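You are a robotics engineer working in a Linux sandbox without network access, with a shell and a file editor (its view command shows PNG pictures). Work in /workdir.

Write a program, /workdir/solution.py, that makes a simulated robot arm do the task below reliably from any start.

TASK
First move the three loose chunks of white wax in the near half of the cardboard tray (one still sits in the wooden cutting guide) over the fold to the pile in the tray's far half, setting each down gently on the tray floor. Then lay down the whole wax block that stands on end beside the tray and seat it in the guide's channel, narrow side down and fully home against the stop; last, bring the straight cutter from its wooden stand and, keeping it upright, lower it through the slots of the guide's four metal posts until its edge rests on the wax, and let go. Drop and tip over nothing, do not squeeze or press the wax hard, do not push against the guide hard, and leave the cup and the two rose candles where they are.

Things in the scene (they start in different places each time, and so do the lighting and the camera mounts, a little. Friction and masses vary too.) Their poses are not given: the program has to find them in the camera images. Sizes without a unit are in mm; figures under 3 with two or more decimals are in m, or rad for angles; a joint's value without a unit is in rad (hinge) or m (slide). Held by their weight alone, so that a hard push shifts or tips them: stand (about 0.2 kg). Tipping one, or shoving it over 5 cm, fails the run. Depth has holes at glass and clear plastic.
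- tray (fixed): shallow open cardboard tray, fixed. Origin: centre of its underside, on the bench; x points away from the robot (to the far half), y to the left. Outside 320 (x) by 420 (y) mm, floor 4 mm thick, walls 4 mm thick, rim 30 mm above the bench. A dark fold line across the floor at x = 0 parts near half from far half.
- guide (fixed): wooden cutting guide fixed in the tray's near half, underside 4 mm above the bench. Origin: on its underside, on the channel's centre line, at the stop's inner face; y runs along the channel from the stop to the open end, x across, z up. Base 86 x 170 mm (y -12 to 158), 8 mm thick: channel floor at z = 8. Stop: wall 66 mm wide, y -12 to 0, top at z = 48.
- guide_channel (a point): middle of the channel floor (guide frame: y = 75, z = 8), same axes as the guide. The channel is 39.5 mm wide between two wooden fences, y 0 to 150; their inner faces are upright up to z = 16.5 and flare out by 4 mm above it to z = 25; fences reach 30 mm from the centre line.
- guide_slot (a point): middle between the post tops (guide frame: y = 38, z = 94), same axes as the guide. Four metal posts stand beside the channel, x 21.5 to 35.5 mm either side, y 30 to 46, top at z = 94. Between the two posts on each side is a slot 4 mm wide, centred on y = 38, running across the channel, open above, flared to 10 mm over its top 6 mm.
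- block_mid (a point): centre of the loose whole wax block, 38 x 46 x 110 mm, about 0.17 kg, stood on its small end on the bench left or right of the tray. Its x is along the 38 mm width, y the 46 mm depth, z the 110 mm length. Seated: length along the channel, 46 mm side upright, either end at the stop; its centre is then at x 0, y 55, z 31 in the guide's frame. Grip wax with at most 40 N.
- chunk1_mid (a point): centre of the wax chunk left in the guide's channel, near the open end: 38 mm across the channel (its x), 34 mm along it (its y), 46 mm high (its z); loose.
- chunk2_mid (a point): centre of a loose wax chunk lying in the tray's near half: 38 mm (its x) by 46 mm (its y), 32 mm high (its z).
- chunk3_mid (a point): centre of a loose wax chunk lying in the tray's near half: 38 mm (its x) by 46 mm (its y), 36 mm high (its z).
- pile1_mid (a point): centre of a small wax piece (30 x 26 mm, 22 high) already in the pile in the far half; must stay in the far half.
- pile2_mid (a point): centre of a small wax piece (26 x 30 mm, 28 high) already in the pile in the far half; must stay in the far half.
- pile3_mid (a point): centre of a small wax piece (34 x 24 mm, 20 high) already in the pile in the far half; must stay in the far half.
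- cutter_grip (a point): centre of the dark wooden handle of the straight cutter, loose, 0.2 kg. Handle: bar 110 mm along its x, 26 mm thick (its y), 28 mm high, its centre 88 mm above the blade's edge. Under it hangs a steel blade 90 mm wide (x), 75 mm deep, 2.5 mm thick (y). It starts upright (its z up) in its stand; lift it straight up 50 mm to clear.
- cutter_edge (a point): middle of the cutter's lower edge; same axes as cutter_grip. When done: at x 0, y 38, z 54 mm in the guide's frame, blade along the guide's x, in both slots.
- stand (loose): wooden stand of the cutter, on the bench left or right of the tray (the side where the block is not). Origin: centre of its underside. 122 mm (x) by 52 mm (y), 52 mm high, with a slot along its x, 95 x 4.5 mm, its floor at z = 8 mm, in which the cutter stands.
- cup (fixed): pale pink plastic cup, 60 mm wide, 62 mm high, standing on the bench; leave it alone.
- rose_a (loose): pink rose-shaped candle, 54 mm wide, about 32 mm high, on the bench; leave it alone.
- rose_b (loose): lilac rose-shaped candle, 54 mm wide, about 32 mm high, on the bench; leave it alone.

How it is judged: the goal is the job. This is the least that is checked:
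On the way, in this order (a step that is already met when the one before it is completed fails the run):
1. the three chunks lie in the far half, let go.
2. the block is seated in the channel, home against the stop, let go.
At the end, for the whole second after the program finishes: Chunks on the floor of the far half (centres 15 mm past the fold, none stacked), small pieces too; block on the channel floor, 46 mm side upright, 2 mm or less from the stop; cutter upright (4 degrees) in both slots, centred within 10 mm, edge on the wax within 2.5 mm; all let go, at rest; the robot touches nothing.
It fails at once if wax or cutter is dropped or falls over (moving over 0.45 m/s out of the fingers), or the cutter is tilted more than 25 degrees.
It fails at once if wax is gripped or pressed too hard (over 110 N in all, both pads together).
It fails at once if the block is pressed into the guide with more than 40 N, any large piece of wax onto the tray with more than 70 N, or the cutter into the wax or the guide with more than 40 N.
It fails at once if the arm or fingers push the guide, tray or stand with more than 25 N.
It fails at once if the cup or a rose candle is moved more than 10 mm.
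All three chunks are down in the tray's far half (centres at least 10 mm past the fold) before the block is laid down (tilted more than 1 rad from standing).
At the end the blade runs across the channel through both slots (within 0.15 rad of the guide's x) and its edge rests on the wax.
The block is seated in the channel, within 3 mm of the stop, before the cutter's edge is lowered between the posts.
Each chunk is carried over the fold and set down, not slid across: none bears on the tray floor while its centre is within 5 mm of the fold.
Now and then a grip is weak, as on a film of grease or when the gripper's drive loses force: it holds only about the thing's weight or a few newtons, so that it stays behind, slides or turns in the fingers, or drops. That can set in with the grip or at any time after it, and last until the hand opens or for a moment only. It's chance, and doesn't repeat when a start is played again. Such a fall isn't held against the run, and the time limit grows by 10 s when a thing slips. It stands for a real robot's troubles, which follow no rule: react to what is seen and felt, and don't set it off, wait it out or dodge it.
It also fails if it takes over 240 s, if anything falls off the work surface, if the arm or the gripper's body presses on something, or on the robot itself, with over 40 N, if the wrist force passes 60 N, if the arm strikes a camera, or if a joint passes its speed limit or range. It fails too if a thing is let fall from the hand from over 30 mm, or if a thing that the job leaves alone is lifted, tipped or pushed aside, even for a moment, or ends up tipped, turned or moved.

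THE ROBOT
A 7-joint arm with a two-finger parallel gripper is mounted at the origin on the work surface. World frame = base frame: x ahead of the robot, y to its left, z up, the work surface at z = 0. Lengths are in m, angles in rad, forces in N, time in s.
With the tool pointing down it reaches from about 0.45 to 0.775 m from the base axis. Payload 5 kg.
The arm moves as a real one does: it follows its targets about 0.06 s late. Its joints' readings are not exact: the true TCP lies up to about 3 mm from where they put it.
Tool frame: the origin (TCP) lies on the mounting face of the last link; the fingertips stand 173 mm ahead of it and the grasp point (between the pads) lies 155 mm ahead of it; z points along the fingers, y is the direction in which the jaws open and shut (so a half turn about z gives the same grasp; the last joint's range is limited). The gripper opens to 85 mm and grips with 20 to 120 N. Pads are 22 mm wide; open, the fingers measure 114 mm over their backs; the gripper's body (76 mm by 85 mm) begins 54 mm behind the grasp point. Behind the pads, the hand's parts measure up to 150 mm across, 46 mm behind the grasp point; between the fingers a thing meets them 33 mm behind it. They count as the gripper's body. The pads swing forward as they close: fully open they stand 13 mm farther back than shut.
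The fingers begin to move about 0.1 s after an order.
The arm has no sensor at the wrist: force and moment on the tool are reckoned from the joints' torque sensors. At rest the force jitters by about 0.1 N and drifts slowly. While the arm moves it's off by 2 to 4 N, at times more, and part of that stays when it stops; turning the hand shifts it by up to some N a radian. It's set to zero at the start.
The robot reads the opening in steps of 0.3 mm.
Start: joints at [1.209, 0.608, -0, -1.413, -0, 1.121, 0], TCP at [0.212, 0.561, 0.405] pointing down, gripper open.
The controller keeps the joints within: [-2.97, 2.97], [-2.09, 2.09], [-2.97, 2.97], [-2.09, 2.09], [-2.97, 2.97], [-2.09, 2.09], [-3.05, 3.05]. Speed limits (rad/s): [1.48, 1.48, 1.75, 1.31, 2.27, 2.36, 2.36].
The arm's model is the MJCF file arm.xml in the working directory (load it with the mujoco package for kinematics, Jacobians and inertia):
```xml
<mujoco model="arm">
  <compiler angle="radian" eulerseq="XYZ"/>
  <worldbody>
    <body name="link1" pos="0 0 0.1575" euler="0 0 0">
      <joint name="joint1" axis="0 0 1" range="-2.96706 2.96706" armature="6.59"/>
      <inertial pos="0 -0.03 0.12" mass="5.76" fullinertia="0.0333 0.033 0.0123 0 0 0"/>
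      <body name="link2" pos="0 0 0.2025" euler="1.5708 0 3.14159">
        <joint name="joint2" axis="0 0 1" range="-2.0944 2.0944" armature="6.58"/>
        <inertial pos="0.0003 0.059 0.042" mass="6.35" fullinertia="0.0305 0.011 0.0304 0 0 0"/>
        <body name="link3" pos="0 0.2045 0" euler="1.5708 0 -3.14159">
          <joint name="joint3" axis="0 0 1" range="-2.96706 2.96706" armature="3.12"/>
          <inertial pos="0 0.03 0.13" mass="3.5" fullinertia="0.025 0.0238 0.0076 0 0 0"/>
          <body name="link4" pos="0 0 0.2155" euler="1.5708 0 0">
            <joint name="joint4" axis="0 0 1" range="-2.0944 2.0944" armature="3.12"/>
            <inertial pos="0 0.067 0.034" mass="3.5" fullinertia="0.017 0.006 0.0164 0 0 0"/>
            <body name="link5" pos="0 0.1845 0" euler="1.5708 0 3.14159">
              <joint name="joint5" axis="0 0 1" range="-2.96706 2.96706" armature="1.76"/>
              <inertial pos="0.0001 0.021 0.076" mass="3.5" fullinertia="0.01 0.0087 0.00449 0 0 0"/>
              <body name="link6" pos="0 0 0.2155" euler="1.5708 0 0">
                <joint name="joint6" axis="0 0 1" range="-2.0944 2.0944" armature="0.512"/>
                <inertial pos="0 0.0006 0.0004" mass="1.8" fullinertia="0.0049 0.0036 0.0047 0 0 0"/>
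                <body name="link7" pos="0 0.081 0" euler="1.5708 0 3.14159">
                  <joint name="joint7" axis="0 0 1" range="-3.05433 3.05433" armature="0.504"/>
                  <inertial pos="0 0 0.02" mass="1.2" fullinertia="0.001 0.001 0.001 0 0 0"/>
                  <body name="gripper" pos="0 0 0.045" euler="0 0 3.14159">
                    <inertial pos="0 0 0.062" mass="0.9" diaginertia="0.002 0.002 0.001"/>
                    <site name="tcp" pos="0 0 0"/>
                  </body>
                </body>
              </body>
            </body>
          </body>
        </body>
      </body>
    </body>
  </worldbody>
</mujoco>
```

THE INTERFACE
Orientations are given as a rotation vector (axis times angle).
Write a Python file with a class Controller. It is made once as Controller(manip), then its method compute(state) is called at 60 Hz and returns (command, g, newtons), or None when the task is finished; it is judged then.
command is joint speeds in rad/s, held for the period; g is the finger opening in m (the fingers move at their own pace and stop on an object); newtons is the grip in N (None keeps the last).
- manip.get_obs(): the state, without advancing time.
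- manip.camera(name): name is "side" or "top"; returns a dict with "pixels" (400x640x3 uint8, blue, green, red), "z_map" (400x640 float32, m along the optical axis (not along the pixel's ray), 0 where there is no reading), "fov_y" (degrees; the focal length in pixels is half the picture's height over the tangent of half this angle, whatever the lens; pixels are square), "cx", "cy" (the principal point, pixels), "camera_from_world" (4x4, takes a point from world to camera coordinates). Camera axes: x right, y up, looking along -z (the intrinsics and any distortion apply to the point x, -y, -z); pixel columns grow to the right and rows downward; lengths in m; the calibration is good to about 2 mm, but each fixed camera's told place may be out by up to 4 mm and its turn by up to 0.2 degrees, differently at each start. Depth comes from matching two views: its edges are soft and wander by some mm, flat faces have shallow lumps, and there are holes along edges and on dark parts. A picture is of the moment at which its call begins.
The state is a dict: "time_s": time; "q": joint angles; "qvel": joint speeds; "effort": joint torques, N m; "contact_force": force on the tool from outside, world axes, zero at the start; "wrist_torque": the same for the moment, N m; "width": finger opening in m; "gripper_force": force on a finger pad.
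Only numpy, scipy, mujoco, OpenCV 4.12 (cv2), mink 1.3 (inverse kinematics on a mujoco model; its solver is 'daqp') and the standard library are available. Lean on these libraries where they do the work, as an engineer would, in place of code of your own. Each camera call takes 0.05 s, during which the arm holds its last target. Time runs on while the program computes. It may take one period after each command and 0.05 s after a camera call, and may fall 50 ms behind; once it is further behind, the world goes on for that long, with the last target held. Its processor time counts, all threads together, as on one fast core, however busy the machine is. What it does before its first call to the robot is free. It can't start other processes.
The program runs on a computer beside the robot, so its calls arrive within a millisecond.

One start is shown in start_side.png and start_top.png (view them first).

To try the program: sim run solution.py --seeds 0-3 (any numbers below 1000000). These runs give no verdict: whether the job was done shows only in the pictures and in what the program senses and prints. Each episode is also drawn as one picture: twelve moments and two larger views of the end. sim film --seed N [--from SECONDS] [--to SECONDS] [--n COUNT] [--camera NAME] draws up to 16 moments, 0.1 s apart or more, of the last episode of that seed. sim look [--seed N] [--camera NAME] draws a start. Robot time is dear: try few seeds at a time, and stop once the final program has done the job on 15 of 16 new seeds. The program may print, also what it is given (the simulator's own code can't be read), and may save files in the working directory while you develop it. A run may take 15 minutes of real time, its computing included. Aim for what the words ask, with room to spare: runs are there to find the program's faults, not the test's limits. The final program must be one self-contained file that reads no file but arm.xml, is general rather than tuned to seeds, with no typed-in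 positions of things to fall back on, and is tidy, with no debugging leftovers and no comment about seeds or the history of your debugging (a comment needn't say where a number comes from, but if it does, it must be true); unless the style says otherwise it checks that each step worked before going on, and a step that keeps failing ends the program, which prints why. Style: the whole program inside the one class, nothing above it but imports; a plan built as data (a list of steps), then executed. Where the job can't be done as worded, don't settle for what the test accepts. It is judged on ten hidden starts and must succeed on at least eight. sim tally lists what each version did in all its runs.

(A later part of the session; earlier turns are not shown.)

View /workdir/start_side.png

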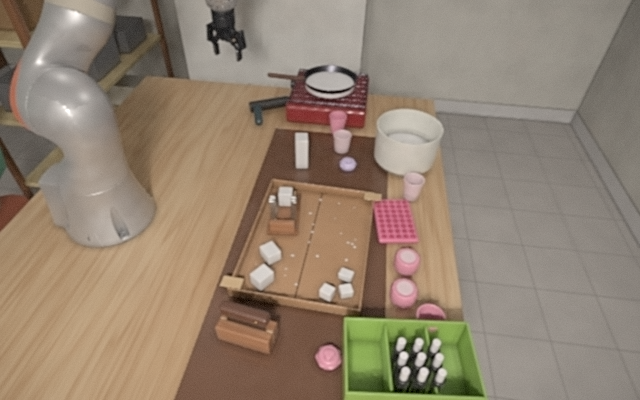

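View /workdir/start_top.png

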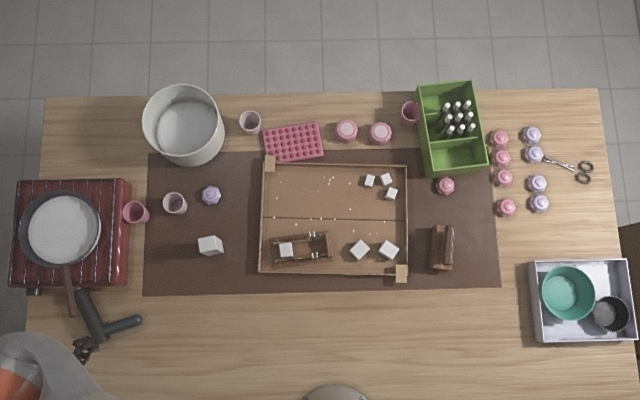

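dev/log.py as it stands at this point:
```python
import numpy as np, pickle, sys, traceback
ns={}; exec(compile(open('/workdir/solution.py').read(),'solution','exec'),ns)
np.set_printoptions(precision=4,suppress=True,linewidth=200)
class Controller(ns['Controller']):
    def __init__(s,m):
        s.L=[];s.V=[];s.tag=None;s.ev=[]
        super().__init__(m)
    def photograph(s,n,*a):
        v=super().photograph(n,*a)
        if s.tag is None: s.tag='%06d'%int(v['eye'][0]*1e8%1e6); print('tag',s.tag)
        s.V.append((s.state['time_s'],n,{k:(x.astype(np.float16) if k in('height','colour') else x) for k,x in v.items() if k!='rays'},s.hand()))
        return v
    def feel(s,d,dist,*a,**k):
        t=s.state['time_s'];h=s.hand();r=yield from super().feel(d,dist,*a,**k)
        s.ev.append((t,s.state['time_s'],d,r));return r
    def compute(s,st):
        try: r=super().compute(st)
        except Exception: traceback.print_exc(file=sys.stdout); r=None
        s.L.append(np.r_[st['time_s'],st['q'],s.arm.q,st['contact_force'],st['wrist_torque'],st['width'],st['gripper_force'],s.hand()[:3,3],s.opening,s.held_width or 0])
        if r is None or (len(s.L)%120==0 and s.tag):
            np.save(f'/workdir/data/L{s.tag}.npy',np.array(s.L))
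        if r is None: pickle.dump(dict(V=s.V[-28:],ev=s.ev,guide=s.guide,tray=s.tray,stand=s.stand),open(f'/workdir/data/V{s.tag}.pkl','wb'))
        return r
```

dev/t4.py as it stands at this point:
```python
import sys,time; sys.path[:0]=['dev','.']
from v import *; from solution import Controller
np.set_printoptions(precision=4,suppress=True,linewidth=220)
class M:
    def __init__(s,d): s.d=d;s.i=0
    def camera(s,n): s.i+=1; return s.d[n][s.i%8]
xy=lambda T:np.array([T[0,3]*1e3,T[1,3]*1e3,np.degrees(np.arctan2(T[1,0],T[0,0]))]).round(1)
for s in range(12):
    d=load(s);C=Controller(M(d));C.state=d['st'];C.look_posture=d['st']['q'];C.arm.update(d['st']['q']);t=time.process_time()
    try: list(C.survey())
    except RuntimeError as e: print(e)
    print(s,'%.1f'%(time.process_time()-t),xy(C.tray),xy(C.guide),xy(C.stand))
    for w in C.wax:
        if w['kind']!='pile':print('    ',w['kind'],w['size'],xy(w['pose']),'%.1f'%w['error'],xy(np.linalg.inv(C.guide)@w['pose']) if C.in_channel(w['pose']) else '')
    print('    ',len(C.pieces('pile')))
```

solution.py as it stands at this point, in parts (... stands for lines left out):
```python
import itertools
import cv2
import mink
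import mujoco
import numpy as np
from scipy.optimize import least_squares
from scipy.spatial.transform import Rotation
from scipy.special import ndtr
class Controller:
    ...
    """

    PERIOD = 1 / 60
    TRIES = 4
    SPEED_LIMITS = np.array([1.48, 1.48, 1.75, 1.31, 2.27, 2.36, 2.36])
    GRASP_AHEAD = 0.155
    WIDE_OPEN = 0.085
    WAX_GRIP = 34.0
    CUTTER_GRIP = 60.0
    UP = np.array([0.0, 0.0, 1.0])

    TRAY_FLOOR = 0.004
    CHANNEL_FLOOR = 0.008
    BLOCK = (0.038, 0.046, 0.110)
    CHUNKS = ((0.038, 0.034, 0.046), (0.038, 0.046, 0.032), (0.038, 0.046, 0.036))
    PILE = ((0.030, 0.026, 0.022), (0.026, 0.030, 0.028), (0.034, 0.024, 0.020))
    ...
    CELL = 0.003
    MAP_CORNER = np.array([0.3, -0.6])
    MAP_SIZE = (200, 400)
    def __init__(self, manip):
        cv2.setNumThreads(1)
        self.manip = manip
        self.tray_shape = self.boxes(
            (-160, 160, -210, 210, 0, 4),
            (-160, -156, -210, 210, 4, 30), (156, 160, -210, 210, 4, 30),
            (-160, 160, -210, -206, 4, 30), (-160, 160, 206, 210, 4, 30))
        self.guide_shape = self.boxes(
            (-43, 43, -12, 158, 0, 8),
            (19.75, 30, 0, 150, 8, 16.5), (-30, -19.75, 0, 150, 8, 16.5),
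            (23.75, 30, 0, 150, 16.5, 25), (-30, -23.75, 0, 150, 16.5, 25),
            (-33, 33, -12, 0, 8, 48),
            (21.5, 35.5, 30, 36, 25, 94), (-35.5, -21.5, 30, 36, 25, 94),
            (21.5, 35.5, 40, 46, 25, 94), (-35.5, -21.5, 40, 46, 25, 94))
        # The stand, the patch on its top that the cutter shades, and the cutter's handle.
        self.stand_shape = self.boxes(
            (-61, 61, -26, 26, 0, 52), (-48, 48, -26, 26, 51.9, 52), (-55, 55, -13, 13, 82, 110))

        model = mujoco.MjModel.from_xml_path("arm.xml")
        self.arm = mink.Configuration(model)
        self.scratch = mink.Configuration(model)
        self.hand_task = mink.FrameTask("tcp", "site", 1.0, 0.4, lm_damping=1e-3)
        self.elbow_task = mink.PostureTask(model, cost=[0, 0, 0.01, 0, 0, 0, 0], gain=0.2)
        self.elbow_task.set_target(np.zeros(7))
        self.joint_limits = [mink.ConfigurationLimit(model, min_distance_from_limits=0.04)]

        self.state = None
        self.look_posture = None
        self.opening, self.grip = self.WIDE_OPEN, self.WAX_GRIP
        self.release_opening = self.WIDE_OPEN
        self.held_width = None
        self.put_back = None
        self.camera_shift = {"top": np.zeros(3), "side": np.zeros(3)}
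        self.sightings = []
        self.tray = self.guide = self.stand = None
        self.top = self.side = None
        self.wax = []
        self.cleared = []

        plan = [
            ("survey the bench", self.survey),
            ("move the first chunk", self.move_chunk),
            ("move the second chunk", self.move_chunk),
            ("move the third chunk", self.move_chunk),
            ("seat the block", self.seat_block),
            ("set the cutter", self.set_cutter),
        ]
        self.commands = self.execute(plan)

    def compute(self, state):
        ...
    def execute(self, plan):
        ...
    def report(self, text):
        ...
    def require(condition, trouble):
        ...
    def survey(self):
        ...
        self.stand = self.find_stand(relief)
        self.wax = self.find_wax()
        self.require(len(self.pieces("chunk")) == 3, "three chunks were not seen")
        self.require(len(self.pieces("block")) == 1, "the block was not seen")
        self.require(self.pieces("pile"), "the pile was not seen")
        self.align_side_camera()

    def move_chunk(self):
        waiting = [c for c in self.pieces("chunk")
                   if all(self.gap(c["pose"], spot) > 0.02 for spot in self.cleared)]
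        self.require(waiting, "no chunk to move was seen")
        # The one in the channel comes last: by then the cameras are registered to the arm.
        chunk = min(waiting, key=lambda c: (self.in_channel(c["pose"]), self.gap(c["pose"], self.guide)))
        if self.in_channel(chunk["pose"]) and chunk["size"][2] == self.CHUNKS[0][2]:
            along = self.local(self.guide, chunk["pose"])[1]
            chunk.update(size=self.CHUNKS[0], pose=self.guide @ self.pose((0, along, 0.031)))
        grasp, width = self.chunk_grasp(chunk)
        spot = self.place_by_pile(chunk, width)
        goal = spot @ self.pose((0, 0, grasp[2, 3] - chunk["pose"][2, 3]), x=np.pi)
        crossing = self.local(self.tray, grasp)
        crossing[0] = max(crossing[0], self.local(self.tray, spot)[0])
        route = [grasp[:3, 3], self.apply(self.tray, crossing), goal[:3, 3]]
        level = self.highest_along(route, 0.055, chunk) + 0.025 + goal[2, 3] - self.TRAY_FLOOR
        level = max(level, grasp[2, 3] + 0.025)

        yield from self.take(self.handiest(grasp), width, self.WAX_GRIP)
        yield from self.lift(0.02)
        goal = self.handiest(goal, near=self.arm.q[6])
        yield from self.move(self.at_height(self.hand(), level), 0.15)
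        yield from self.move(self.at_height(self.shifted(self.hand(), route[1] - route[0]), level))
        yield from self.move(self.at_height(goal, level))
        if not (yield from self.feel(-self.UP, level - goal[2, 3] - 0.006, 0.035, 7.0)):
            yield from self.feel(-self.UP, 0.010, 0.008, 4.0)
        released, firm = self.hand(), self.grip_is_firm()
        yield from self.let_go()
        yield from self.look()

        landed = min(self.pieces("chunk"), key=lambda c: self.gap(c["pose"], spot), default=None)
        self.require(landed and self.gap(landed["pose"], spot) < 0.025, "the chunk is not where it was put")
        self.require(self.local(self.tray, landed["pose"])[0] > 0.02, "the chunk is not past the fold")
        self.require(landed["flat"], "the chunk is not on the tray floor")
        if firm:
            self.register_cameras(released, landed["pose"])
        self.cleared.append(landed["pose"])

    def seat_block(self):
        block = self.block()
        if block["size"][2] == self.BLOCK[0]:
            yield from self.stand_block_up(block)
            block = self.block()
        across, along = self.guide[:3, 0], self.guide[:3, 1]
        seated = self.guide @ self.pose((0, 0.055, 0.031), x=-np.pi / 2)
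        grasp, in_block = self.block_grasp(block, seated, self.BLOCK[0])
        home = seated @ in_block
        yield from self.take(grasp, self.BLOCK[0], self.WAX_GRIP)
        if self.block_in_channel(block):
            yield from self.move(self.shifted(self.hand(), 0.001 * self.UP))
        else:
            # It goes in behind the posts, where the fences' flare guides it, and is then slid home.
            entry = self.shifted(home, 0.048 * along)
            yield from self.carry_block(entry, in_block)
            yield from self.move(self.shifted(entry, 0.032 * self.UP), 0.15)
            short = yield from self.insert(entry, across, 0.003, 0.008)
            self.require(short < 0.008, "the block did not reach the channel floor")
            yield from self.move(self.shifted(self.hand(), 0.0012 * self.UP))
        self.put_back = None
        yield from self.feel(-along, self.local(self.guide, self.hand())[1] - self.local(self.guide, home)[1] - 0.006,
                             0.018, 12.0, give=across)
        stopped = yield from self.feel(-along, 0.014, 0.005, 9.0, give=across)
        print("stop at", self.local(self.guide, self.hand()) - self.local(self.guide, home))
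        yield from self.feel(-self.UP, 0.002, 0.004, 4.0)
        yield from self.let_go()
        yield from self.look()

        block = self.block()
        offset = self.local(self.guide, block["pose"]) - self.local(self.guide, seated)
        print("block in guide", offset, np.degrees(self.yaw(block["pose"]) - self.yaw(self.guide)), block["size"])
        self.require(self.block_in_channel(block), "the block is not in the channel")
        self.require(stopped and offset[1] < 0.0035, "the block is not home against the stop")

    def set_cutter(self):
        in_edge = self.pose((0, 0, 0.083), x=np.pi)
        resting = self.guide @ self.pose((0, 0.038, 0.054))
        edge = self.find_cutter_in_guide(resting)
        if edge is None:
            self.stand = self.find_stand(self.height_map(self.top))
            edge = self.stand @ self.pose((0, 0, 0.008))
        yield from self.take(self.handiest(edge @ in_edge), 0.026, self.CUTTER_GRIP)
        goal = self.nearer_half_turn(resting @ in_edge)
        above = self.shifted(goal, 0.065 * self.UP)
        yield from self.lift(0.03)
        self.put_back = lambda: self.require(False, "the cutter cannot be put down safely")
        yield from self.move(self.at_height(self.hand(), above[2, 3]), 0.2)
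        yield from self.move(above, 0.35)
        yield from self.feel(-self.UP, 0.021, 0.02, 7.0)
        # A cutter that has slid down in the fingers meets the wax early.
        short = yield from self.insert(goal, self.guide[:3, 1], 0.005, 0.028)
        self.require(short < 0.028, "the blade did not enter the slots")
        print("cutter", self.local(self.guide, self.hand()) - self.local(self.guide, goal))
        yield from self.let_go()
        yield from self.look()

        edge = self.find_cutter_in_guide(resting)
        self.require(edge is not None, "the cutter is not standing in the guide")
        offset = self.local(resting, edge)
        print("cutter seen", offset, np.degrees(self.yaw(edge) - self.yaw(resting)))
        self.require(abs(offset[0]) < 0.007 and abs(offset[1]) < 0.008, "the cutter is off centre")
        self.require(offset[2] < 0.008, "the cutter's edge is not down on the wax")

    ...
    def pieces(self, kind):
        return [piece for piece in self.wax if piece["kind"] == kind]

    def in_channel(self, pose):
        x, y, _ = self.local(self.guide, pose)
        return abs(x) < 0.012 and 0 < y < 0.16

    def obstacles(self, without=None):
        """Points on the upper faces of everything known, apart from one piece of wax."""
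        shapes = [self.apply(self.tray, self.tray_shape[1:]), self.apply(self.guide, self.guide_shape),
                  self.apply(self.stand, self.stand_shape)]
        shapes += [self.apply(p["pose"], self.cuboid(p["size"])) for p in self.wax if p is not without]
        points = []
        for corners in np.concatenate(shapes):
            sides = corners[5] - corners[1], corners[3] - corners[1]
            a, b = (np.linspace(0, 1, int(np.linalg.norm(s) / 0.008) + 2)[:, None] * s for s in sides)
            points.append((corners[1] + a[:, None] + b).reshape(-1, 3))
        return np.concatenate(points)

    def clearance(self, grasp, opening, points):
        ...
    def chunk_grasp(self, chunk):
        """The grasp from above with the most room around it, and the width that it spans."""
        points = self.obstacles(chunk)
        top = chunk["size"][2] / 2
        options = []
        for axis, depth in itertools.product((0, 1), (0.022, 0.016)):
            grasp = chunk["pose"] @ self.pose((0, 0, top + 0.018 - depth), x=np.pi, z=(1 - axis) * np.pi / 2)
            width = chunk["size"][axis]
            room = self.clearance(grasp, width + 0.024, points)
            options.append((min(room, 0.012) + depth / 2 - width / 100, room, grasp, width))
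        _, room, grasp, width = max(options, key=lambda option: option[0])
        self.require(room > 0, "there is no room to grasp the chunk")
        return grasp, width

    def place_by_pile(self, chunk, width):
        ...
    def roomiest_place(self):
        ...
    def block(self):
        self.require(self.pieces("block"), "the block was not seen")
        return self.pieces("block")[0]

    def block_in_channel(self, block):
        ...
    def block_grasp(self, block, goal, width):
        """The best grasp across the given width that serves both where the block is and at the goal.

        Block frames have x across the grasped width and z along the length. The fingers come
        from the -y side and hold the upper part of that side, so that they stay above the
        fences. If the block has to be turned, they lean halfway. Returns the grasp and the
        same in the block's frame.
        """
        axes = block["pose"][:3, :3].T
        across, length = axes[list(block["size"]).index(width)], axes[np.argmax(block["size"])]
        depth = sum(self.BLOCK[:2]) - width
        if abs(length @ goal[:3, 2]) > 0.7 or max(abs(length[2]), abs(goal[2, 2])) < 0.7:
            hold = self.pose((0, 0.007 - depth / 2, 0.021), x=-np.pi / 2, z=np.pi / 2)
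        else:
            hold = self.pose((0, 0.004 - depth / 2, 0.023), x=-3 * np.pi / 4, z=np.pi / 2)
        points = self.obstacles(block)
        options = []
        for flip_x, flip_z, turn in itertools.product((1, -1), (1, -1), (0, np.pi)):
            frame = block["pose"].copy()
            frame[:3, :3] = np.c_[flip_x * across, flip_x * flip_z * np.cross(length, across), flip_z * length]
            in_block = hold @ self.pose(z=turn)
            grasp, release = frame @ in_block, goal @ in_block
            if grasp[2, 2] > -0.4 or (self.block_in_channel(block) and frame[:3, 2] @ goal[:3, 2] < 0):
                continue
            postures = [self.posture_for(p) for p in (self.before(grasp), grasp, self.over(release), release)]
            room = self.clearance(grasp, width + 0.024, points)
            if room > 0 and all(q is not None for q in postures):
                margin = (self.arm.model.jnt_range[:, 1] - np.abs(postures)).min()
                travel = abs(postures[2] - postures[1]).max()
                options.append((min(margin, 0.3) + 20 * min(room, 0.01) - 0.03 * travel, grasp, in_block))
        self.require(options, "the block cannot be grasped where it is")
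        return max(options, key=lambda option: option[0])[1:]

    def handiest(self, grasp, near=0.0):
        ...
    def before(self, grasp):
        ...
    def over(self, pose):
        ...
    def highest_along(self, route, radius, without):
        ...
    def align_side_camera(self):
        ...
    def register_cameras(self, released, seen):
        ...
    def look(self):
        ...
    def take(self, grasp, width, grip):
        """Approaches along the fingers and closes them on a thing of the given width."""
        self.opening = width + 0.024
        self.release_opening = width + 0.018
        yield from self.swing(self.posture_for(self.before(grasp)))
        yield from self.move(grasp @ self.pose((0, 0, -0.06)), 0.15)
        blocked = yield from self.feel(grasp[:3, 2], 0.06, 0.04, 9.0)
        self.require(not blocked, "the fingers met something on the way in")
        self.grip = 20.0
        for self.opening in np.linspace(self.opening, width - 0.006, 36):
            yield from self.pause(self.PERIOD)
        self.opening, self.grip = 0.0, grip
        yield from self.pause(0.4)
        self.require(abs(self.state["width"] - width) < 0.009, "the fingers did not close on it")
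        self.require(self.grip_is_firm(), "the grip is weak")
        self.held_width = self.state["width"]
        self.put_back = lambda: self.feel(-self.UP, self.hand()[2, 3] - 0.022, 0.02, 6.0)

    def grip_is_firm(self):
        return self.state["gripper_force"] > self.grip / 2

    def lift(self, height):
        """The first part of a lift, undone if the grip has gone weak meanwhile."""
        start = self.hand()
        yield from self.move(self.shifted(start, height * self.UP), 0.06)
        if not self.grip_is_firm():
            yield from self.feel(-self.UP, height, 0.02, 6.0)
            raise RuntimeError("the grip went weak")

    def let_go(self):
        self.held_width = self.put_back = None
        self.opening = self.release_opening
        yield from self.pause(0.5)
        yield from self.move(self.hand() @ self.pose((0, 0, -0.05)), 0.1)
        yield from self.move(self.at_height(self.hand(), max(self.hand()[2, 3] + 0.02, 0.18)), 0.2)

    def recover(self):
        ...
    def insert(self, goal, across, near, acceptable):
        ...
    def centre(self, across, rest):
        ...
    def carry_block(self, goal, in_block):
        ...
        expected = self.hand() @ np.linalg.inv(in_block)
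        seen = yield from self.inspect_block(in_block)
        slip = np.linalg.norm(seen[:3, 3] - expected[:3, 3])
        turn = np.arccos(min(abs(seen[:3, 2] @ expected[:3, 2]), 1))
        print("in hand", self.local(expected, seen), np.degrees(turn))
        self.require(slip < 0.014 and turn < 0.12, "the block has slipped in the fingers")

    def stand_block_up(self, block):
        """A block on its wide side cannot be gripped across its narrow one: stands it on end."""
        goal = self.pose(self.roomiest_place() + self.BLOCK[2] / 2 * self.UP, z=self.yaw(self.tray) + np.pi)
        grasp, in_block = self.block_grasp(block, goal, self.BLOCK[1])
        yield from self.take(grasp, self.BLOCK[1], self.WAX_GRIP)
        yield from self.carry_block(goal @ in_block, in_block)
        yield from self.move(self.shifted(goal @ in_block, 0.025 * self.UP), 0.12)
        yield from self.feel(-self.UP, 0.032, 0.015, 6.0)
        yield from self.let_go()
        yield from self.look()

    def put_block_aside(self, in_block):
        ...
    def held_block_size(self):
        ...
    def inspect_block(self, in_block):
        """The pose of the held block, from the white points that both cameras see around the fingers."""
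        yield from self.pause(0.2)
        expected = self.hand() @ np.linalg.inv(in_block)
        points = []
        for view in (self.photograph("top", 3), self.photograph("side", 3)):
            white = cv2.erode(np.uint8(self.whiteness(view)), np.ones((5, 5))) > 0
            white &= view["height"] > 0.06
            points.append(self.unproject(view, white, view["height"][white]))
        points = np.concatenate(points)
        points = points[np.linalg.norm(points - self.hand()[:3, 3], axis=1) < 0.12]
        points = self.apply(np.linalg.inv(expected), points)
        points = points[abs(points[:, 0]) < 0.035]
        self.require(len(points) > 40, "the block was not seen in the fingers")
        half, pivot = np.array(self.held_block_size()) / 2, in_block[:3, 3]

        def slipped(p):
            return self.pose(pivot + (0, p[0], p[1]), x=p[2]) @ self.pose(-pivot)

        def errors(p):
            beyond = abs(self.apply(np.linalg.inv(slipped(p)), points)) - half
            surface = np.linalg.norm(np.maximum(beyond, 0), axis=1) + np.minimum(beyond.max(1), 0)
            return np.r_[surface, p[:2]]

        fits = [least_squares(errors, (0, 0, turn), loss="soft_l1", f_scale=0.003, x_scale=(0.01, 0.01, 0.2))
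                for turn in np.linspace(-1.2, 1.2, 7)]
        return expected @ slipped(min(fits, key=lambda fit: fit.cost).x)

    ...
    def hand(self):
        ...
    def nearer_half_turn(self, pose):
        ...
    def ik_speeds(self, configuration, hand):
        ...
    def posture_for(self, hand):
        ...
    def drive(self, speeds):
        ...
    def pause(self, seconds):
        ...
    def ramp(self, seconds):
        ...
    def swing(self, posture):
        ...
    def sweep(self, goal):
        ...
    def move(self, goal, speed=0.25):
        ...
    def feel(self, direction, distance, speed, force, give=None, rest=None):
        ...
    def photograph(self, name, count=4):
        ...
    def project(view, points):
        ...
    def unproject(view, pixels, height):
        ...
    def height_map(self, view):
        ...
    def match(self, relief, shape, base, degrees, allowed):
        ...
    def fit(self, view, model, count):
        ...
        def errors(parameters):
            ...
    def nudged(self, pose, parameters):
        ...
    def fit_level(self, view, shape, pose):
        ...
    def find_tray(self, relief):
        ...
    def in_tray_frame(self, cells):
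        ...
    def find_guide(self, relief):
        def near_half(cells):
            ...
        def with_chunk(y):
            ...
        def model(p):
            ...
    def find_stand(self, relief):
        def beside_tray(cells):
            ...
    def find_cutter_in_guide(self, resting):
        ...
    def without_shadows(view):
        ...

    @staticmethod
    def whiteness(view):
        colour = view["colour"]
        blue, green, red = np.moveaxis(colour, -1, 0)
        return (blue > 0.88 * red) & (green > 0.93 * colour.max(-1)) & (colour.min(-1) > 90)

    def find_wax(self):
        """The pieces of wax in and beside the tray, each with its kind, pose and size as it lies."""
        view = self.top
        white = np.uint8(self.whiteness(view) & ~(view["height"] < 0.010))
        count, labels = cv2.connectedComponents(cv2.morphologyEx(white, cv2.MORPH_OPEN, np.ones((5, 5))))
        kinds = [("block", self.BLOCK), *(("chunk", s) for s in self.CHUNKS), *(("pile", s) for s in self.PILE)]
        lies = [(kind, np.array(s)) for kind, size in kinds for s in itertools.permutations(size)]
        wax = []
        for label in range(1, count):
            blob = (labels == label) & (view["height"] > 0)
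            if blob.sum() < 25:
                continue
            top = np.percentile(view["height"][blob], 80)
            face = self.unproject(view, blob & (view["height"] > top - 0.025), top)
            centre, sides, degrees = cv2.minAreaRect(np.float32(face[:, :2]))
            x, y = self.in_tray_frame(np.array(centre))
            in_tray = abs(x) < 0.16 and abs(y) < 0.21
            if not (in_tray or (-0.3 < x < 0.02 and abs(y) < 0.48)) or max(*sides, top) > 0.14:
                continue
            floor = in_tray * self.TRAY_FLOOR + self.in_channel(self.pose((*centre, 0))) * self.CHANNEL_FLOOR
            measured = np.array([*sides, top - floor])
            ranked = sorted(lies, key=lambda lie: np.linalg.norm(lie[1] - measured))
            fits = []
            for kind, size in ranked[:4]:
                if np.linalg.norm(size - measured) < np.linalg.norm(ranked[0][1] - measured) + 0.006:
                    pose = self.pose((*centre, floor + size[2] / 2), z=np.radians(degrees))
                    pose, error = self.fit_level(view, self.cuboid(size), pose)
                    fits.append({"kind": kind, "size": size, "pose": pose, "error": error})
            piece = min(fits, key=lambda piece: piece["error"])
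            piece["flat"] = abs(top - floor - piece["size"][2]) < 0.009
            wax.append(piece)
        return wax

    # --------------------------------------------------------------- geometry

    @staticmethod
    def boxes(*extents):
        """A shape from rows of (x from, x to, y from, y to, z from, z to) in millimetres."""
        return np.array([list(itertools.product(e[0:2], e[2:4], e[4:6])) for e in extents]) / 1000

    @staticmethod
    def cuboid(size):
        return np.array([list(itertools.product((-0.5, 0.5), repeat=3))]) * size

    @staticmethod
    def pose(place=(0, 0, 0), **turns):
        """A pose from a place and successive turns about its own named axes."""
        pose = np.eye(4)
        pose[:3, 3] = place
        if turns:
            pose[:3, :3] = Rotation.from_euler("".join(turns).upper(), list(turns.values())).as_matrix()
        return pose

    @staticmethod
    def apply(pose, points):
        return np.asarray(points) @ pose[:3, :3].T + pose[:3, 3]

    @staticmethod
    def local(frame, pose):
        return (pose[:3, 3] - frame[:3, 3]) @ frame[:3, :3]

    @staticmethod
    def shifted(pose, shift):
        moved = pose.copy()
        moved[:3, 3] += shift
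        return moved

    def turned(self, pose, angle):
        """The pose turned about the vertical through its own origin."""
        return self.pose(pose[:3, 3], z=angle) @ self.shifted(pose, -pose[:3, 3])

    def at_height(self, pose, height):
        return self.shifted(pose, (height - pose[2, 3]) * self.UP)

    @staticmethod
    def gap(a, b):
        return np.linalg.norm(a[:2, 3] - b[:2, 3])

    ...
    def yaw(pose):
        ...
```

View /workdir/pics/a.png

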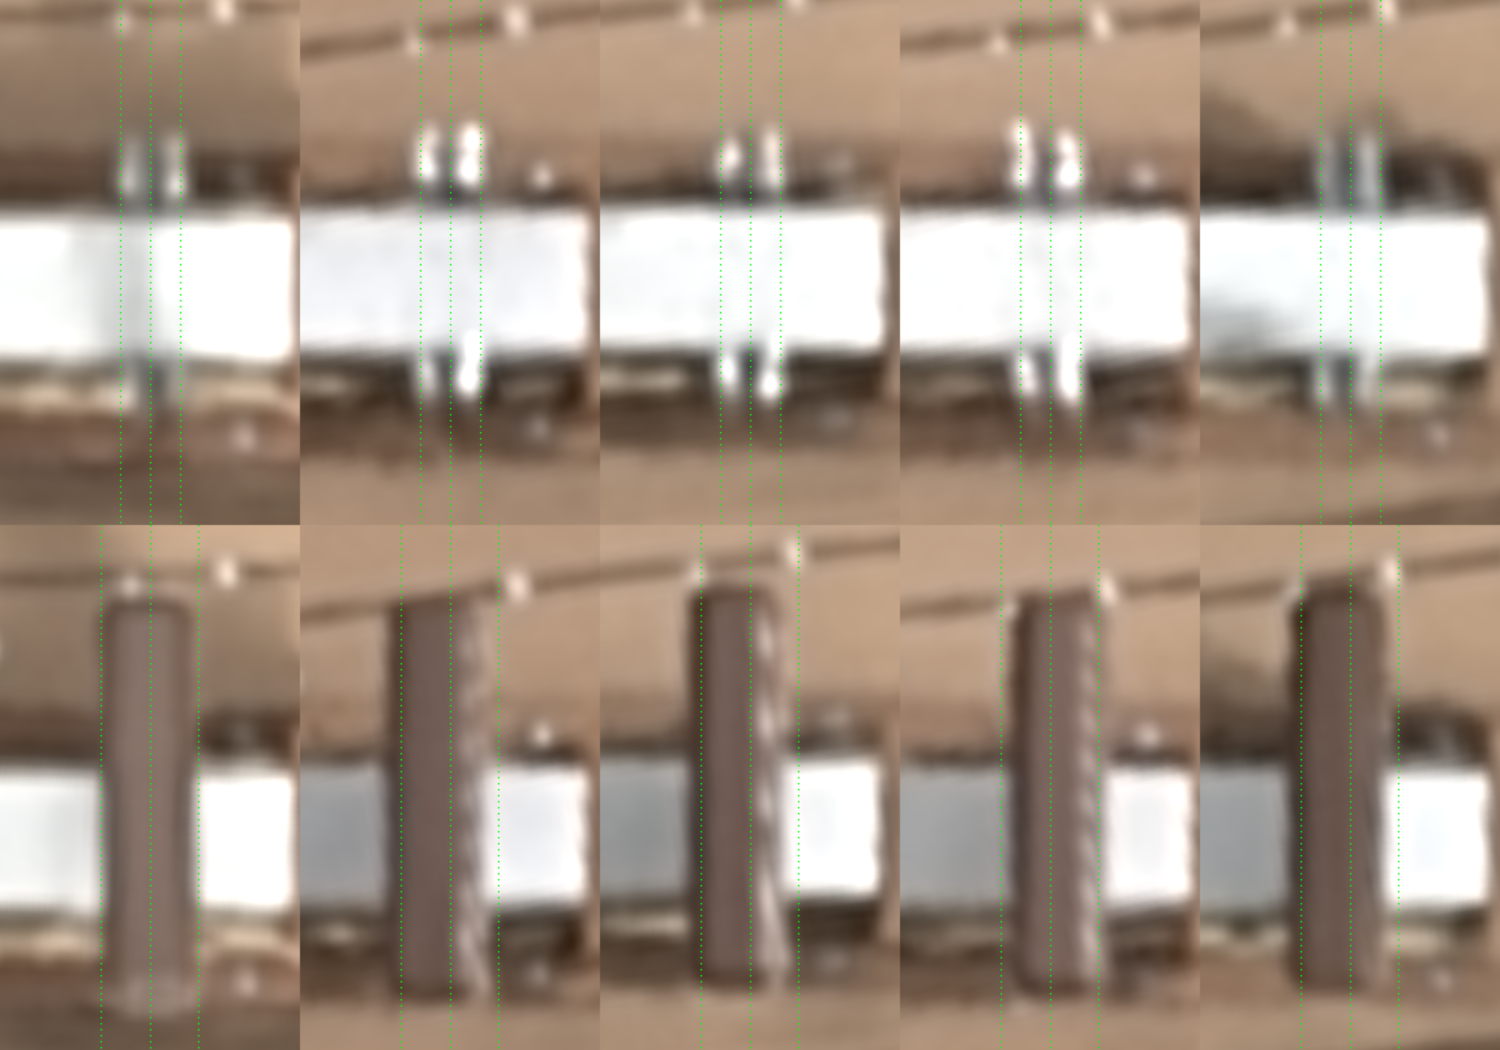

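```bash
cd /workdir; python - <<'E'
exec(open('dev/ed.py').read())
rep("WAX_GRIP = 34.0","WAX_GRIP = 32.0")
rep('''            ("seat the block",''','''            ("check the near half", self.check_near_half),
            ("seat the block",''')
sec("    def move_chunk(self):","        crossing = self.local",'''    def move_chunk(self):
        waiting = [c for c in self.pieces("chunk") if not (self.is_across(c) and self.was_set_down(c))]
        self.require(waiting, "no chunk to move was seen")
        # The one in the channel comes last: by then the cameras are registered to the arm.
        chunk = min(waiting, key=lambda c: (self.in_channel(c["pose"]), self.gap(c["pose"], self.guide)))
        if self.in_channel(chunk["pose"]) and chunk["flat"] and chunk["size"][2] == self.CHUNKS[0][2]:
            along = self.local(self.guide, chunk["pose"])[1]
            chunk.update(size=self.CHUNKS[0], pose=self.guide @ self.pose((0, along, 0.031)))
        grasp, width, room = self.chunk_grasp(chunk)
        if room < 0.004 and self.is_across(chunk):
            self.report("a chunk that slipped lies flat in the far half, too hemmed in to set down again")
            self.cleared.append(chunk["pose"].copy())
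            return
        self.require(room > 0, "there is no room to grasp the chunk")
        spot = self.place_by_pile(chunk, width)
        goal = spot @ self.pose((0, 0, self.local(chunk["pose"], grasp)[2]), x=np.pi)
''')
sec('''        self.require(self.local(self.tray, landed''','''    def seat_block''','''        self.require(self.is_across(landed), "the chunk does not lie on the far half's floor")
        self.cleared.append(landed["pose"].copy())
        if firm:
            self.register_cameras(released, landed["pose"])

    def check_near_half(self):
        if not all(map(self.is_across, self.pieces("chunk"))):
            yield from self.move_chunk()
        self.require(all(map(self.is_across, self.pieces("chunk"))), "a chunk is not in the far half")

''')
sec('''            # It goes in behind''','''        yield from self.let_go()
        yield from self.look()

        block = self.block()''','''            yield from self.lower_into_channel(home, in_block)
        self.put_back = None
        remaining = self.local(self.guide, self.hand())[1] - self.local(self.guide, home)[1]
        if not (yield from self.feel(-along, remaining - 0.007, 0.018, 10.0, give=across)):
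            yield from self.feel(-along, 0.016, 0.005, 8.0, give=across)
        yield from self.feel(-self.UP, 0.002, 0.004, 4.0)
        print("stop at", self.local(self.guide, self.hand()) - self.local(self.guide, home))
        # A block that is tilted in the fingers touches the stop early: let it settle and push again.
        self.held_width, self.opening = None, self.release_opening
        yield from self.pause(0.4)
        yield from self.move(self.shifted(self.hand(), 0.001 * along))
        yield from self.close_on(self.BLOCK[0], self.WAX_GRIP)
        self.put_back = None
        stopped = yield from self.feel(-along, 0.008, 0.004, 12.0, give=across)
        print("again at", self.local(self.guide, self.hand()) - self.local(self.guide, home))
''')
rep("abs(offset[1]) < 0.008","abs(offset[1]) < 0.012")
rep('''        _, room, grasp, width = max(options, key=lambda option: option[0])
        self.require(room > 0, "there is no room to grasp the chunk")
        return grasp, width
''','''        return max(options, key=lambda option: option[0])[1:]
''')
rep("width / 100, room, grasp, width))","width / 100, grasp, width, room))")
rep('''the most room around it, and the width that it spans."""''','''the most room around it, the width that it spans, and that room."""''')
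rep('''    def obstacles(''','''    def is_across(self, chunk):
        x, y, _ = self.local(self.tray, chunk["pose"])
        return chunk["flat"] and 0.02 < x < 0.16 and abs(y) < 0.21

    def was_set_down(self, chunk):
        return any(self.gap(chunk["pose"], spot) < 0.02 for spot in self.cleared)

    def obstacles(''')
rep('''        self.grip = 20.0
''','''        yield from self.close_on(width, grip)

    def close_on(self, width, grip):
        """Closes slowly and lightly, then tightens."""
        self.grip = 20.0
''')
sec("    def lift(","    def let_go",'''    def lift(self, height):
        """The first part of a lift, undone at once if the grip goes weak meanwhile."""
        start, weak = self.hand(), 0
        for s in self.ramp(height / 0.06):
            yield from self.drive(self.ik_speeds(self.arm, self.shifted(start, s * height * self.UP)))
            weak = 0 if self.grip_is_firm() else weak + 1
            if weak > 4:
                self.put_back = lambda: self.feel(-self.UP, s * height, 0.03, 6.0)
                raise RuntimeError("the grip went weak")

''')
rep("self.lift(0.03)","self.lift(0.04)")
rep('''    def stand_block_up(''','''    def lower_into_channel(self, home, in_block):
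        """The block goes in between the posts and the tray's wall, where the fences' flare guides it."""
        across, along = self.guide[:3, 0], self.guide[:3, 1]
        wall = (0.206 - abs(self.local(self.tray, self.guide)[1]) * np.sign(
            self.local(self.tray, self.guide)[1] * (along @ self.tray[:3, 1]))) / abs(along @ self.tray[:3, 1])
        entry = self.shifted(home, min(0.058, (0.046 + wall - self.BLOCK[2]) / 2) * along)
        yield from self.carry_block(entry, in_block)
        # The hand hides the block's rear, so the aim is taken from its front half.
        expected = self.hand() @ np.linalg.inv(in_block) @ self.pose(x=np.pi / 2)
        seen, _ = self.fit_level(self.top, self.boxes((-19, 19, -55, 0, -23, 23)), expected)
        error = np.clip(self.local(expected, seen), (-0.004, -0.010, 0), (0.004, 0.010, 0))
        print("aim", -error, wall)
        entry = self.shifted(entry, -self.guide[:3, :3] @ error)
        yield from self.move(self.shifted(entry, 0.100 * self.UP), 0.15)
        blocked = yield from self.feel(-self.UP, 0.022, 0.025, 7.0)
        self.require(not blocked, "the block met the posts")
        yield from self.move(self.shifted(entry, 0.032 * self.UP), 0.1)
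        short = yield from self.insert(entry, across, 0.003, 0.008)
        self.require(short < 0.008, "the block did not reach the channel floor")
        yield from self.move(self.shifted(self.hand(), 0.0012 * self.UP))

    def stand_block_up(''')
sec("        wall = (0.206","        entry = self.shifted(home, min","""        slant = along @ self.tray[:3, 1]
        wall = (np.copysign(0.206, slant) - self.local(self.tray, self.guide)[1]) / slant
""")
rep('''        for view in (self.photograph("top", 3), self.photograph("side", 3)):
''','''        self.top, self.side = self.photograph("top", 3), self.photograph("side", 3)
        for view in (self.top, self.side):
''')
sec("    def find_wax(","    # --------------------------------------------------------------- geometry",'''    def find_wax(self):
        """The pieces of wax in and beside the tray, each with its kind, pose and size as it lies."""
        white = np.uint8(self.whiteness(self.top) & ~(self.top["height"] < 0.010))
        count, labels = cv2.connectedComponents(cv2.morphologyEx(white, cv2.MORPH_OPEN, np.ones((5, 5))))
        labels[~(self.top["height"] > 0)] = 0
        wax = []
        for blob in (np.argwhere(labels == label) for label in range(1, count)):
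            if len(blob) < 25:
                continue
            face = self.upper_face(blob)
            x, y = self.in_tray_frame(face["centre"])
            if abs(x) < 0.16 and abs(y) < 0.21:
                wax += map(self.fit_wax, self.split_touching(blob))
            elif -0.3 < x < 0.12 and abs(y) < 0.5 and face["misfit"] < 0.015 and face["top"] < 0.14:
                wax += [piece for piece in [self.fit_wax(face)] if piece["kind"] != "pile"]
        return wax

    def upper_face(self, blob):
        """Measures a white blob and ranks the ways in which a piece of wax could lie there."""
        heights = self.top["height"][tuple(blob.T)]
        top = np.percentile(heights, 80)
        outline = self.unproject(self.top, tuple(blob[heights > top - 0.035].T), top)
        centre, sides, degrees = cv2.minAreaRect(np.float32(outline[:, :2]))
        x, y = self.in_tray_frame(np.array(centre))
        floor = (abs(x) < 0.16 and abs(y) < 0.21) * self.TRAY_FLOOR
        floor += self.in_channel(self.pose((*centre, 0))) * self.CHANNEL_FLOOR
        kinds = [("block", self.BLOCK), *(("chunk", s) for s in self.CHUNKS), *(("pile", s) for s in self.PILE)]
        measured = np.array([*sides, top - floor])
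        lies = sorted((np.linalg.norm(size - measured), kind, size)
                      for kind, sizes in kinds for size in itertools.permutations(sizes))
        return {"blob": blob, "centre": np.array(centre), "yaw": np.radians(degrees), "top": top, "floor": floor,
                "lies": lies, "misfit": np.linalg.norm((lies[0][2] - measured)[:2])}

    def split_touching(self, blob):
        """The blob's face, or those of its two or three parts if they are more like known pieces."""
        best = [self.upper_face(blob)]
        for count in (2, 3):
            misfit = max(face["misfit"] for face in best)
            if misfit > 0.010 and len(blob) > 70 * count:
                labels = cv2.kmeans(np.float32(blob), count, None, (cv2.TERM_CRITERIA_MAX_ITER, 20, 0),
                                    5, cv2.KMEANS_PP_CENTERS)[1].ravel()
                parts = [self.upper_face(blob[labels == label]) for label in range(count)]
                if max(face["misfit"] for face in parts) < misfit - 0.004:
                    best = parts
        return best

    def fit_wax(self, face):
        fits = []
        for distance, kind, size in face["lies"][:4]:
            if distance < face["lies"][0][0] + 0.006:
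                flat = abs(face["top"] - face["floor"] - size[2]) < 0.009
                height = face["floor"] + size[2] / 2 if flat else face["top"] - size[2] / 2
                start = self.pose((*face["centre"], height), z=face["yaw"])
                pose, error = self.fit_level(self.top, self.cuboid(size), start)
                fits.append({"kind": kind, "size": size, "pose": pose, "flat": flat, "error": error})
        piece = min(fits, key=lambda fit: fit["error"])
        if not piece["flat"]:
            piece["pose"] = self.leaning(piece, face["blob"])
        return piece

    def leaning(self, piece, blob):
        """The pose of a piece that rests on something, tilted to the plane of its upper face."""
        pixels = tuple(blob.T)
        points = self.unproject(self.top, pixels, self.top["height"][pixels])
        inner = self.apply(np.linalg.inv(piece["pose"]), points)
        inner = inner[(abs(inner[:, :2]) < np.array(piece["size"][:2]) / 2 - 0.008).all(1)]
        if len(inner) < 20:
            return piece["pose"]
        slope_x, slope_y, top = np.linalg.lstsq(np.c_[inner[:, :2], np.ones(len(inner))], inner[:, 2])[0]
        tilt = self.pose((0, 0, top), x=np.arctan(slope_y), y=-np.arctan(slope_x))
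        return piece["pose"] @ tilt @ self.pose((0, 0, -piece["size"][2] / 2))

''')
rep('''        return self.pieces("block")[0]
''','''        return min(self.pieces("block"), key=lambda piece: piece["error"])
''')
save()
E
cat > dev/t7.py <<'E'
exec(open('dev/t4.py').read().split('for s in range')[0])
import builtins;P=print
for s in range(12):
    d=load(s);C=Controller(M(d));C.state=d['st'];C.look_posture=d['st']['q'];C.arm.update(d['st']['q'])
    builtins.print=lambda *a:0;list(C.survey());builtins.print=P
    seated=C.guide@C.pose((0,.055,.031),x=-np.pi/2);g,ib=C.block_grasp(C.block(),seated,.038)
    gs=[C.handiest(C.chunk_grasp(c)[0]) for c in C.pieces('chunk')]+[g,C.handiest(C.stand@C.pose((0,0,.091),x=np.pi))]
    pts=C.obstacles();o=[]
    for g in gs:
        q1=C.posture_for(C.before(g));m=1
        for u in np.linspace(0,1,30):
            C.arm.update(C.look_posture+u*(q1-C.look_posture));m=min(m,C.clearance(C.hand(),.07,pts))
        o.append(m)
    P(s,[w['kind'][0]+str(int(w['flat'])) for w in C.wax],np.array(o),np.array([C.chunk_grasp(c)[1:] for c in C.pieces('chunk')]).ravel())
E
OMP_NUM_THREADS=1 python dev/t7.py
cat > dev/scan.py <<'E'
import numpy as np,glob,sys
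for f in sorted(glob.glob('data/L*.npy')) if len(sys.argv)<2 else [f'data/L{t}.npy' for t in sys.argv[1:]]:
    L=np.load(f);h=(L[:,27]>0);w=h&(L[:,22]<27)
    i=np.nonzero(w&~np.roll(w,1))[0];print(f,[(round(L[k,0],1),int(np.argmin(w[k:])),round(L[k:k+20,22].min(),1),round(L[k,25],3)) for k in i],'maxgf wax',L[L[:,21]>.03,22].max().round(1))
E
python dev/scan.py
```

```text
0 ['p1', 'p1', 'p1', 'b1', 'c1', 'c1', 'c1'] [0.0599 0.0546 0.0638 0.0305 0.043 ] [0.038  0.013  0.038  0.0184 0.038  0.0171]
1 ['p1', 'p1', 'p1', 'c1', 'b1', 'c1', 'c1'] [0.0654 0.0557 0.054  0.0327 0.043 ] [0.036  0.0275 0.038  0.0239 0.038  0.013 ]
2 ['p1', 'p1', 'p1', 'c1', 'b1', 'c1', 'c1'] [0.0562 0.0554 0.0638 0.0303 0.043 ] [0.034  0.013  0.038  0.0274 0.038  0.016 ]
3 ['p1', 'p1', 'p1', 'c1', 'b1', 'c1', 'c1'] [0.0564 0.0554 0.0646 0.0317 0.043 ] [0.036  0.013  0.038  0.0208 0.038  0.0229]
4 ['p1', 'p1', 'p1', 'b1', 'c1', 'c1', 'c1'] [0.0572 0.0538 0.0628 0.0331 0.043 ] [0.038  0.013  0.038  0.0203 0.038  0.0181]
5 ['p1', 'p1', 'p1', 'c1', 'b1', 'c1', 'c1'] [0.0546 0.0541 0.0636 0.0307 0.043 ] [0.036  0.013  0.046  0.02   0.036  0.0134]
6 ['p1', 'p1', 'p1', 'c1', 'c1', 'c1', 'b1'] [0.0556 0.056  0.0637 0.0329 0.043 ] [0.038  0.013  0.038  0.0211 0.038  0.0183]
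7 ['p1', 'p1', 'p1', 'b1', 'c1', 'c1', 'c1'] [0.0529 0.0552 0.0638 0.0345 0.043 ] [0.034  0.013  0.038  0.0233 0.038  0.0104]
8 ['p1', 'p1', 'p1', 'c1', 'c1', 'c1', 'b1'] [0.0564 0.0636 0.0532 0.031  0.043 ] [0.038  0.013  0.038  0.017  0.038  0.0147]
9 ['p1', 'p1', 'p1', 'c1', 'c1', 'b1', 'c1'] [0.0548 0.0668 0.0568 0.0304 0.043 ] [0.038  0.0185 0.038  0.0138 0.038  0.013 ]
10 ['p1', 'p1', 'p1', 'b1', 'c1', 'c1', 'c1'] [0.0616 0.0549 0.064  0.0345 0.043 ] [0.038  0.013  0.038  0.0148 0.038  0.0212]
11 ['p1', 'p1', 'p1', 'b1', 'c1', 'c1', 'c1'] [0.0566 0.0542 0.0638 0.033  0.043 ] [0.038  0.013  0.038  0.0184 0.038  0.0135]
data/L121912.npy [] maxgf wax 38.8
data/L510147.npy [] maxgf wax 36.7
data/L586276.npy [] maxgf wax 36.3
data/L618665.npy [] maxgf wax 36.4
data/L683258.npy [] maxgf wax 36.0
data/L912520.npy [(np.float64(61.1), 1, np.float64(21.1), np.float64(0.178))] maxgf wax 42.5
```

```bash
cd /workdir; sim run dev/log.py --seeds 6-13 > dev/r1.txt; grep -v -e side -e shift -e drawn -e 'survey' -e printed dev/r1.txt | sed 's/np.float64//g; s/peaks (.*limit)//'; python dev/scan.py | sed 's/np.float64//g'
```

```text
seed 6: ran (112.21 s, 5.29 s of it while the program computed)
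  : {'wrist_N': 50.88, 'joint_speed': 0.7}
    tag 315246
       8.8 s  move the first chunk: the grip went weak
      28.8 s  move the first chunk: done
      46.0 s  move the second chunk: done
      62.3 s  move the third chunk: done
      62.3 s  check the near half: done
    in hand [0.     0.0049 0.0036] 0.5030739684412742
    aim [ 0.004  -0.0016 -0.    ] 0.1807175728618376
    insert [ 0.0007 -0.      0.0047]
    walls [(0.001472220173914327), (-0.00041667284146537967)]
    insert [ 0.0013 -0.      0.0047]
    stop at [ 0.0052 -0.0007  0.005 ]
    again at [ 0.0052 -0.0007  0.005 ]
    block in guide [0.0008 0.     0.    ] 89.39827094285887 (0.11, 0.038, 0.046)
      93.0 s  seat the block: done
    insert [-0.     -0.     -0.0002]
    cutter [-0.     -0.     -0.0002]
    cutter seen [-0.0001 -0.0018 -0.0039] -0.09524412907887177
     110.1 s  set the cutter: done
     110.1 s  job finished
seed 7: ran (84.2 s, 6.0 s of it while the program computed)
  : {'wrist_N': 11.22, 'joint_speed': 0.7}
    tag 348575
      18.6 s  move the first chunk: done
      35.2 s  move the second chunk: done
      51.6 s  move the third chunk: done
      51.6 s  check the near half: done
    in hand [0.     0.0035 0.0047] 3.1185925891407638
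    aim [ 0.0029 -0.0008 -0.    ] 0.17752714975624898
    insert [-0.    -0.     0.004]
    walls [(0.0009722202217467349), (-0.0011666726445141598)]
    insert [-0.0001 -0.      0.004 ]
    stop at [0.0028 0.0014 0.0042]
      75.4 s  seat the block: the grip is weak
      79.8 s  seat the block: the block cannot be grasped where it is
      80.6 s  seat the block: the block cannot be grasped where it is
      81.5 s  seat the block: the block cannot be grasped where it is
      82.3 s  stopping: could not seat the block in 4 tries
seed 8: ran (86.53 s, 5.49 s of it while the program computed)
  : {'wrist_N': 10.07, 'joint_speed': 0.71}
    tag 714525
      18.2 s  move the first chunk: done
      35.0 s  move the second chunk: done
      51.1 s  move the third chunk: done
      51.1 s  check the near half: done
    in hand [0.     0.0041 0.0009] 1.2849571908713204
    aim [ 0.0016 -0.0014 -0.    ] 0.1849709532451074
    insert [ 0.0005 -0.      0.0127]
    walls [(0.0019722203212710517), (-0.0004166724886780792)]
    insert [ 0.0013 -0.      0.0044]
    walls [(0.0009722204222546443), (-0.001083338942248269)]
    insert [ 0.0013 -0.      0.0044]
    stop at [ 0.0029 -0.0001  0.0045]
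      79.1 s  seat the block: the grip is weak
      82.0 s  seat the block: the block cannot be grasped where it is
      82.9 s  seat the block: the block cannot be grasped where it is
      83.8 s  seat the block: the block cannot be grasped where it is
      84.6 s  stopping: could not seat the block in 4 tries
seed 9: ran (102.82 s, 5.26 s of it while the program computed)
  : {'wrist_N': 18.26, 'joint_speed': 0.71}
    tag 424793
      18.9 s  move the first chunk: done
      37.4 s  move the second chunk: done
      53.9 s  move the third chunk: done
      53.9 s  check the near half: done
    in hand [-0.      0.0057  0.0008] 1.8179891573088578
    aim [ 0.0026  0.0005 -0.    ] 0.175637090466608
    insert [-0.0001 -0.      0.0042]
    walls [(0.0002222198835049133), (-0.0019166732410780224)]
    insert [-0.0009 -0.      0.004 ]
    stop at [ 0.0017 -0.0015  0.0043]
    again at [ 0.0016 -0.0013  0.0043]
    block in guide [ 0.0003 -0.0008  0.    ] -0.9426076025203702 (0.038, 0.11, 0.046)
      83.8 s  seat the block: done
    insert [-0.  0. -0.]
    cutter [-0.  0. -0.]
    cutter seen [ 0.0012  0.0021 -0.0045] 0.034013102607699
     100.8 s  set the cutter: done
     100.8 s  job finished
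seed 10: ran (128.37 s, 5.68 s of it while the program computed)
  : {'wrist_N': 17.3, 'joint_speed': 0.7}
    tag 180329
       9.2 s  move the first chunk: the grip went weak
      20.0 s  move the first chunk: the grip is weak
      39.4 s  move the first chunk: done
      57.1 s  move the second chunk: done
      73.8 s  move the third chunk: done
      73.8 s  check the near half: done
    in hand [-0.     0.003  0.002] 1.2300097306979414
    aim [ 0.0012 -0.0011 -0.    ] 0.19414710987347428
    insert [ 0.0001 -0.      0.0118]
    walls [(0.0023888866487516234), (-0.0006666730504756658)]
    insert [ 0.001  -0.      0.0032]
    walls [(0.0008888867507968369), (-0.0011666728593410726)]
    insert [ 0.0009 -0.      0.0031]
    stop at [ 0.002  -0.001   0.0033]
    again at [ 0.002  -0.0009  0.0033]
    block in guide [0.0005 0.0001 0.    ] -0.42500457988798546 (0.038, 0.11, 0.046)
     104.9 s  seat the block: done
    insert [-0.     -0.0015  0.0338]
    walls [(0.00038888934600594217), (-0.00458333337709605)]
    insert [-0.     -0.0036 -0.    ]
    cutter [-0.     -0.0036 -0.    ]
    cutter seen [-0.0032 -0.0012 -0.0058] 0.06032223786224618
     126.3 s  set the cutter: done
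     126.3 s  job finished
seed 11: ran (106.16 s, 5.74 s of it while the program computed)
  : {'wrist_N': 16.14, 'joint_speed': 0.7}
    tag 320047
      19.5 s  move the first chunk: done
      36.3 s  move the second chunk: done
      52.3 s  move the third chunk: done
      52.3 s  check the near half: done
    in hand [0.     0.0038 0.0032] 0.6338775610799048
    aim [ 0.0029 -0.0007 -0.    ] 0.17334140254280156
    insert [ 0.0005 -0.      0.0113]
    walls [(0.0019722208580425877), (-0.0001666714345608558)]
    insert [ 0.0014 -0.      0.003 ]
    walls [(0.0008055542943900414), (-0.0013333378682629914)]
    insert [ 0.0011 -0.      0.0031]
    stop at [0.004  0.0008 0.0031]
    again at [0.004  0.0008 0.0031]
    block in guide [0.0017 0.0009 0.    ] 90.25708287607661 (0.11, 0.038, 0.046)
      82.7 s  seat the block: done
    insert [-0.     -0.0003  0.034 ]
    walls [(0.0004722245983480172), (-0.004749996271794816)]
    insert [-0.     -0.0024 -0.    ]
    cutter [-0.     -0.0024 -0.    ]
    cutter seen [-0.005  -0.0002 -0.0052] -1.2809463616246002
     104.2 s  set the cutter: done
     104.2 s  job finished
seed 12: ran (123.5 s, 6.12 s of it while the program computed)
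  : {'wrist_N': 14.41, 'joint_speed': 0.7}
    tag 578992
       8.6 s  move the first chunk: the grip is weak
      18.8 s  move the first chunk: the grip is weak
      38.0 s  move the first chunk: done
      55.8 s  move the second chunk: done
      72.0 s  move the third chunk: done
      72.0 s  check the near half: done
    in hand [-0.      0.0039  0.0055] 2.6460654464562428
    aim [ 0.0023  0.0026 -0.    ] 0.19377911764244085
    insert [-0.     -0.      0.0045]
    walls [(0.00030555395456879057), (-0.0020000052898031485)]
    insert [-0.0009 -0.      0.0044]
    stop at [0.0014 0.0036 0.0048]
    again at [0.0014 0.003  0.0048]
    block in guide [0.0001 0.0006 0.    ] -0.904978433457278 (0.038, 0.11, 0.046)
     100.0 s  seat the block: done
    insert [-0.     -0.0003  0.0336]
    walls [(0.0008055577965827165), (-0.0028333298373316666)]
    insert [-0.     -0.0013 -0.    ]
    cutter [-0.     -0.0013 -0.    ]
    cutter seen [-0.0023 -0.0005 -0.003 ] -1.0347787268736484
     121.5 s  set the cutter: done
     121.5 s  job finished
seed 13: ran (104.42 s, 6.94 s of it while the program computed)
  : {'wrist_N': 16.59, 'joint_speed': 0.7}
    tag 946461
      20.4 s  move the first chunk: done
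      38.1 s  move the second chunk: done
      54.0 s  move the third chunk: done
      54.0 s  check the near half: done
    in hand [-0.      0.0033  0.0079] 1.205396082699702
    aim [ 0.0016 -0.001  -0.    ] 0.1742748739027288
    insert [-0.     -0.      0.0025]
    stop at [ 0.0016 -0.      0.0027]
    again at [0.0016 0.0001 0.0027]
    block in guide [0.0003 0.001  0.    ] 89.54021794389286 (0.11, 0.038, 0.046)
      80.7 s  seat the block: done
    insert [-0.     -0.0008  0.0338]
    walls [(0.0007222246345259891), (-0.004166662836992529)]
    insert [-0.     -0.0024  0.0002]
    cutter [-0.     -0.0024  0.0002]
    cutter seen [-0.0055 -0.0015 -0.0067] -0.7983786653519268
     102.4 s  set the cutter: done
     102.4 s  job finished
8 run
data/L121912.npy [] maxgf wax 38.8
data/L180329.npy [((9.2), 13, (4.1), (0.044))] maxgf wax 39.2
data/L315246.npy [((8.7), 7, (3.3), (0.041))] maxgf wax 47.9
data/L320047.npy [] maxgf wax 33.9
data/L348575.npy [] maxgf wax 34.2
data/L424793.npy [] maxgf wax 34.3
data/L510147.npy [] maxgf wax 36.7
data/L578992.npy [] maxgf wax 36.1
data/L586276.npy [] maxgf wax 36.3
data/L618665.npy [] maxgf wax 36.4
data/L683258.npy [] maxgf wax 36.0
data/L714525.npy [] maxgf wax 34.4
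data/L912520.npy [((61.1), 1, (21.1), (0.178))] maxgf wax 42.5
data/L946461.npy [] maxgf wax 34.1
```

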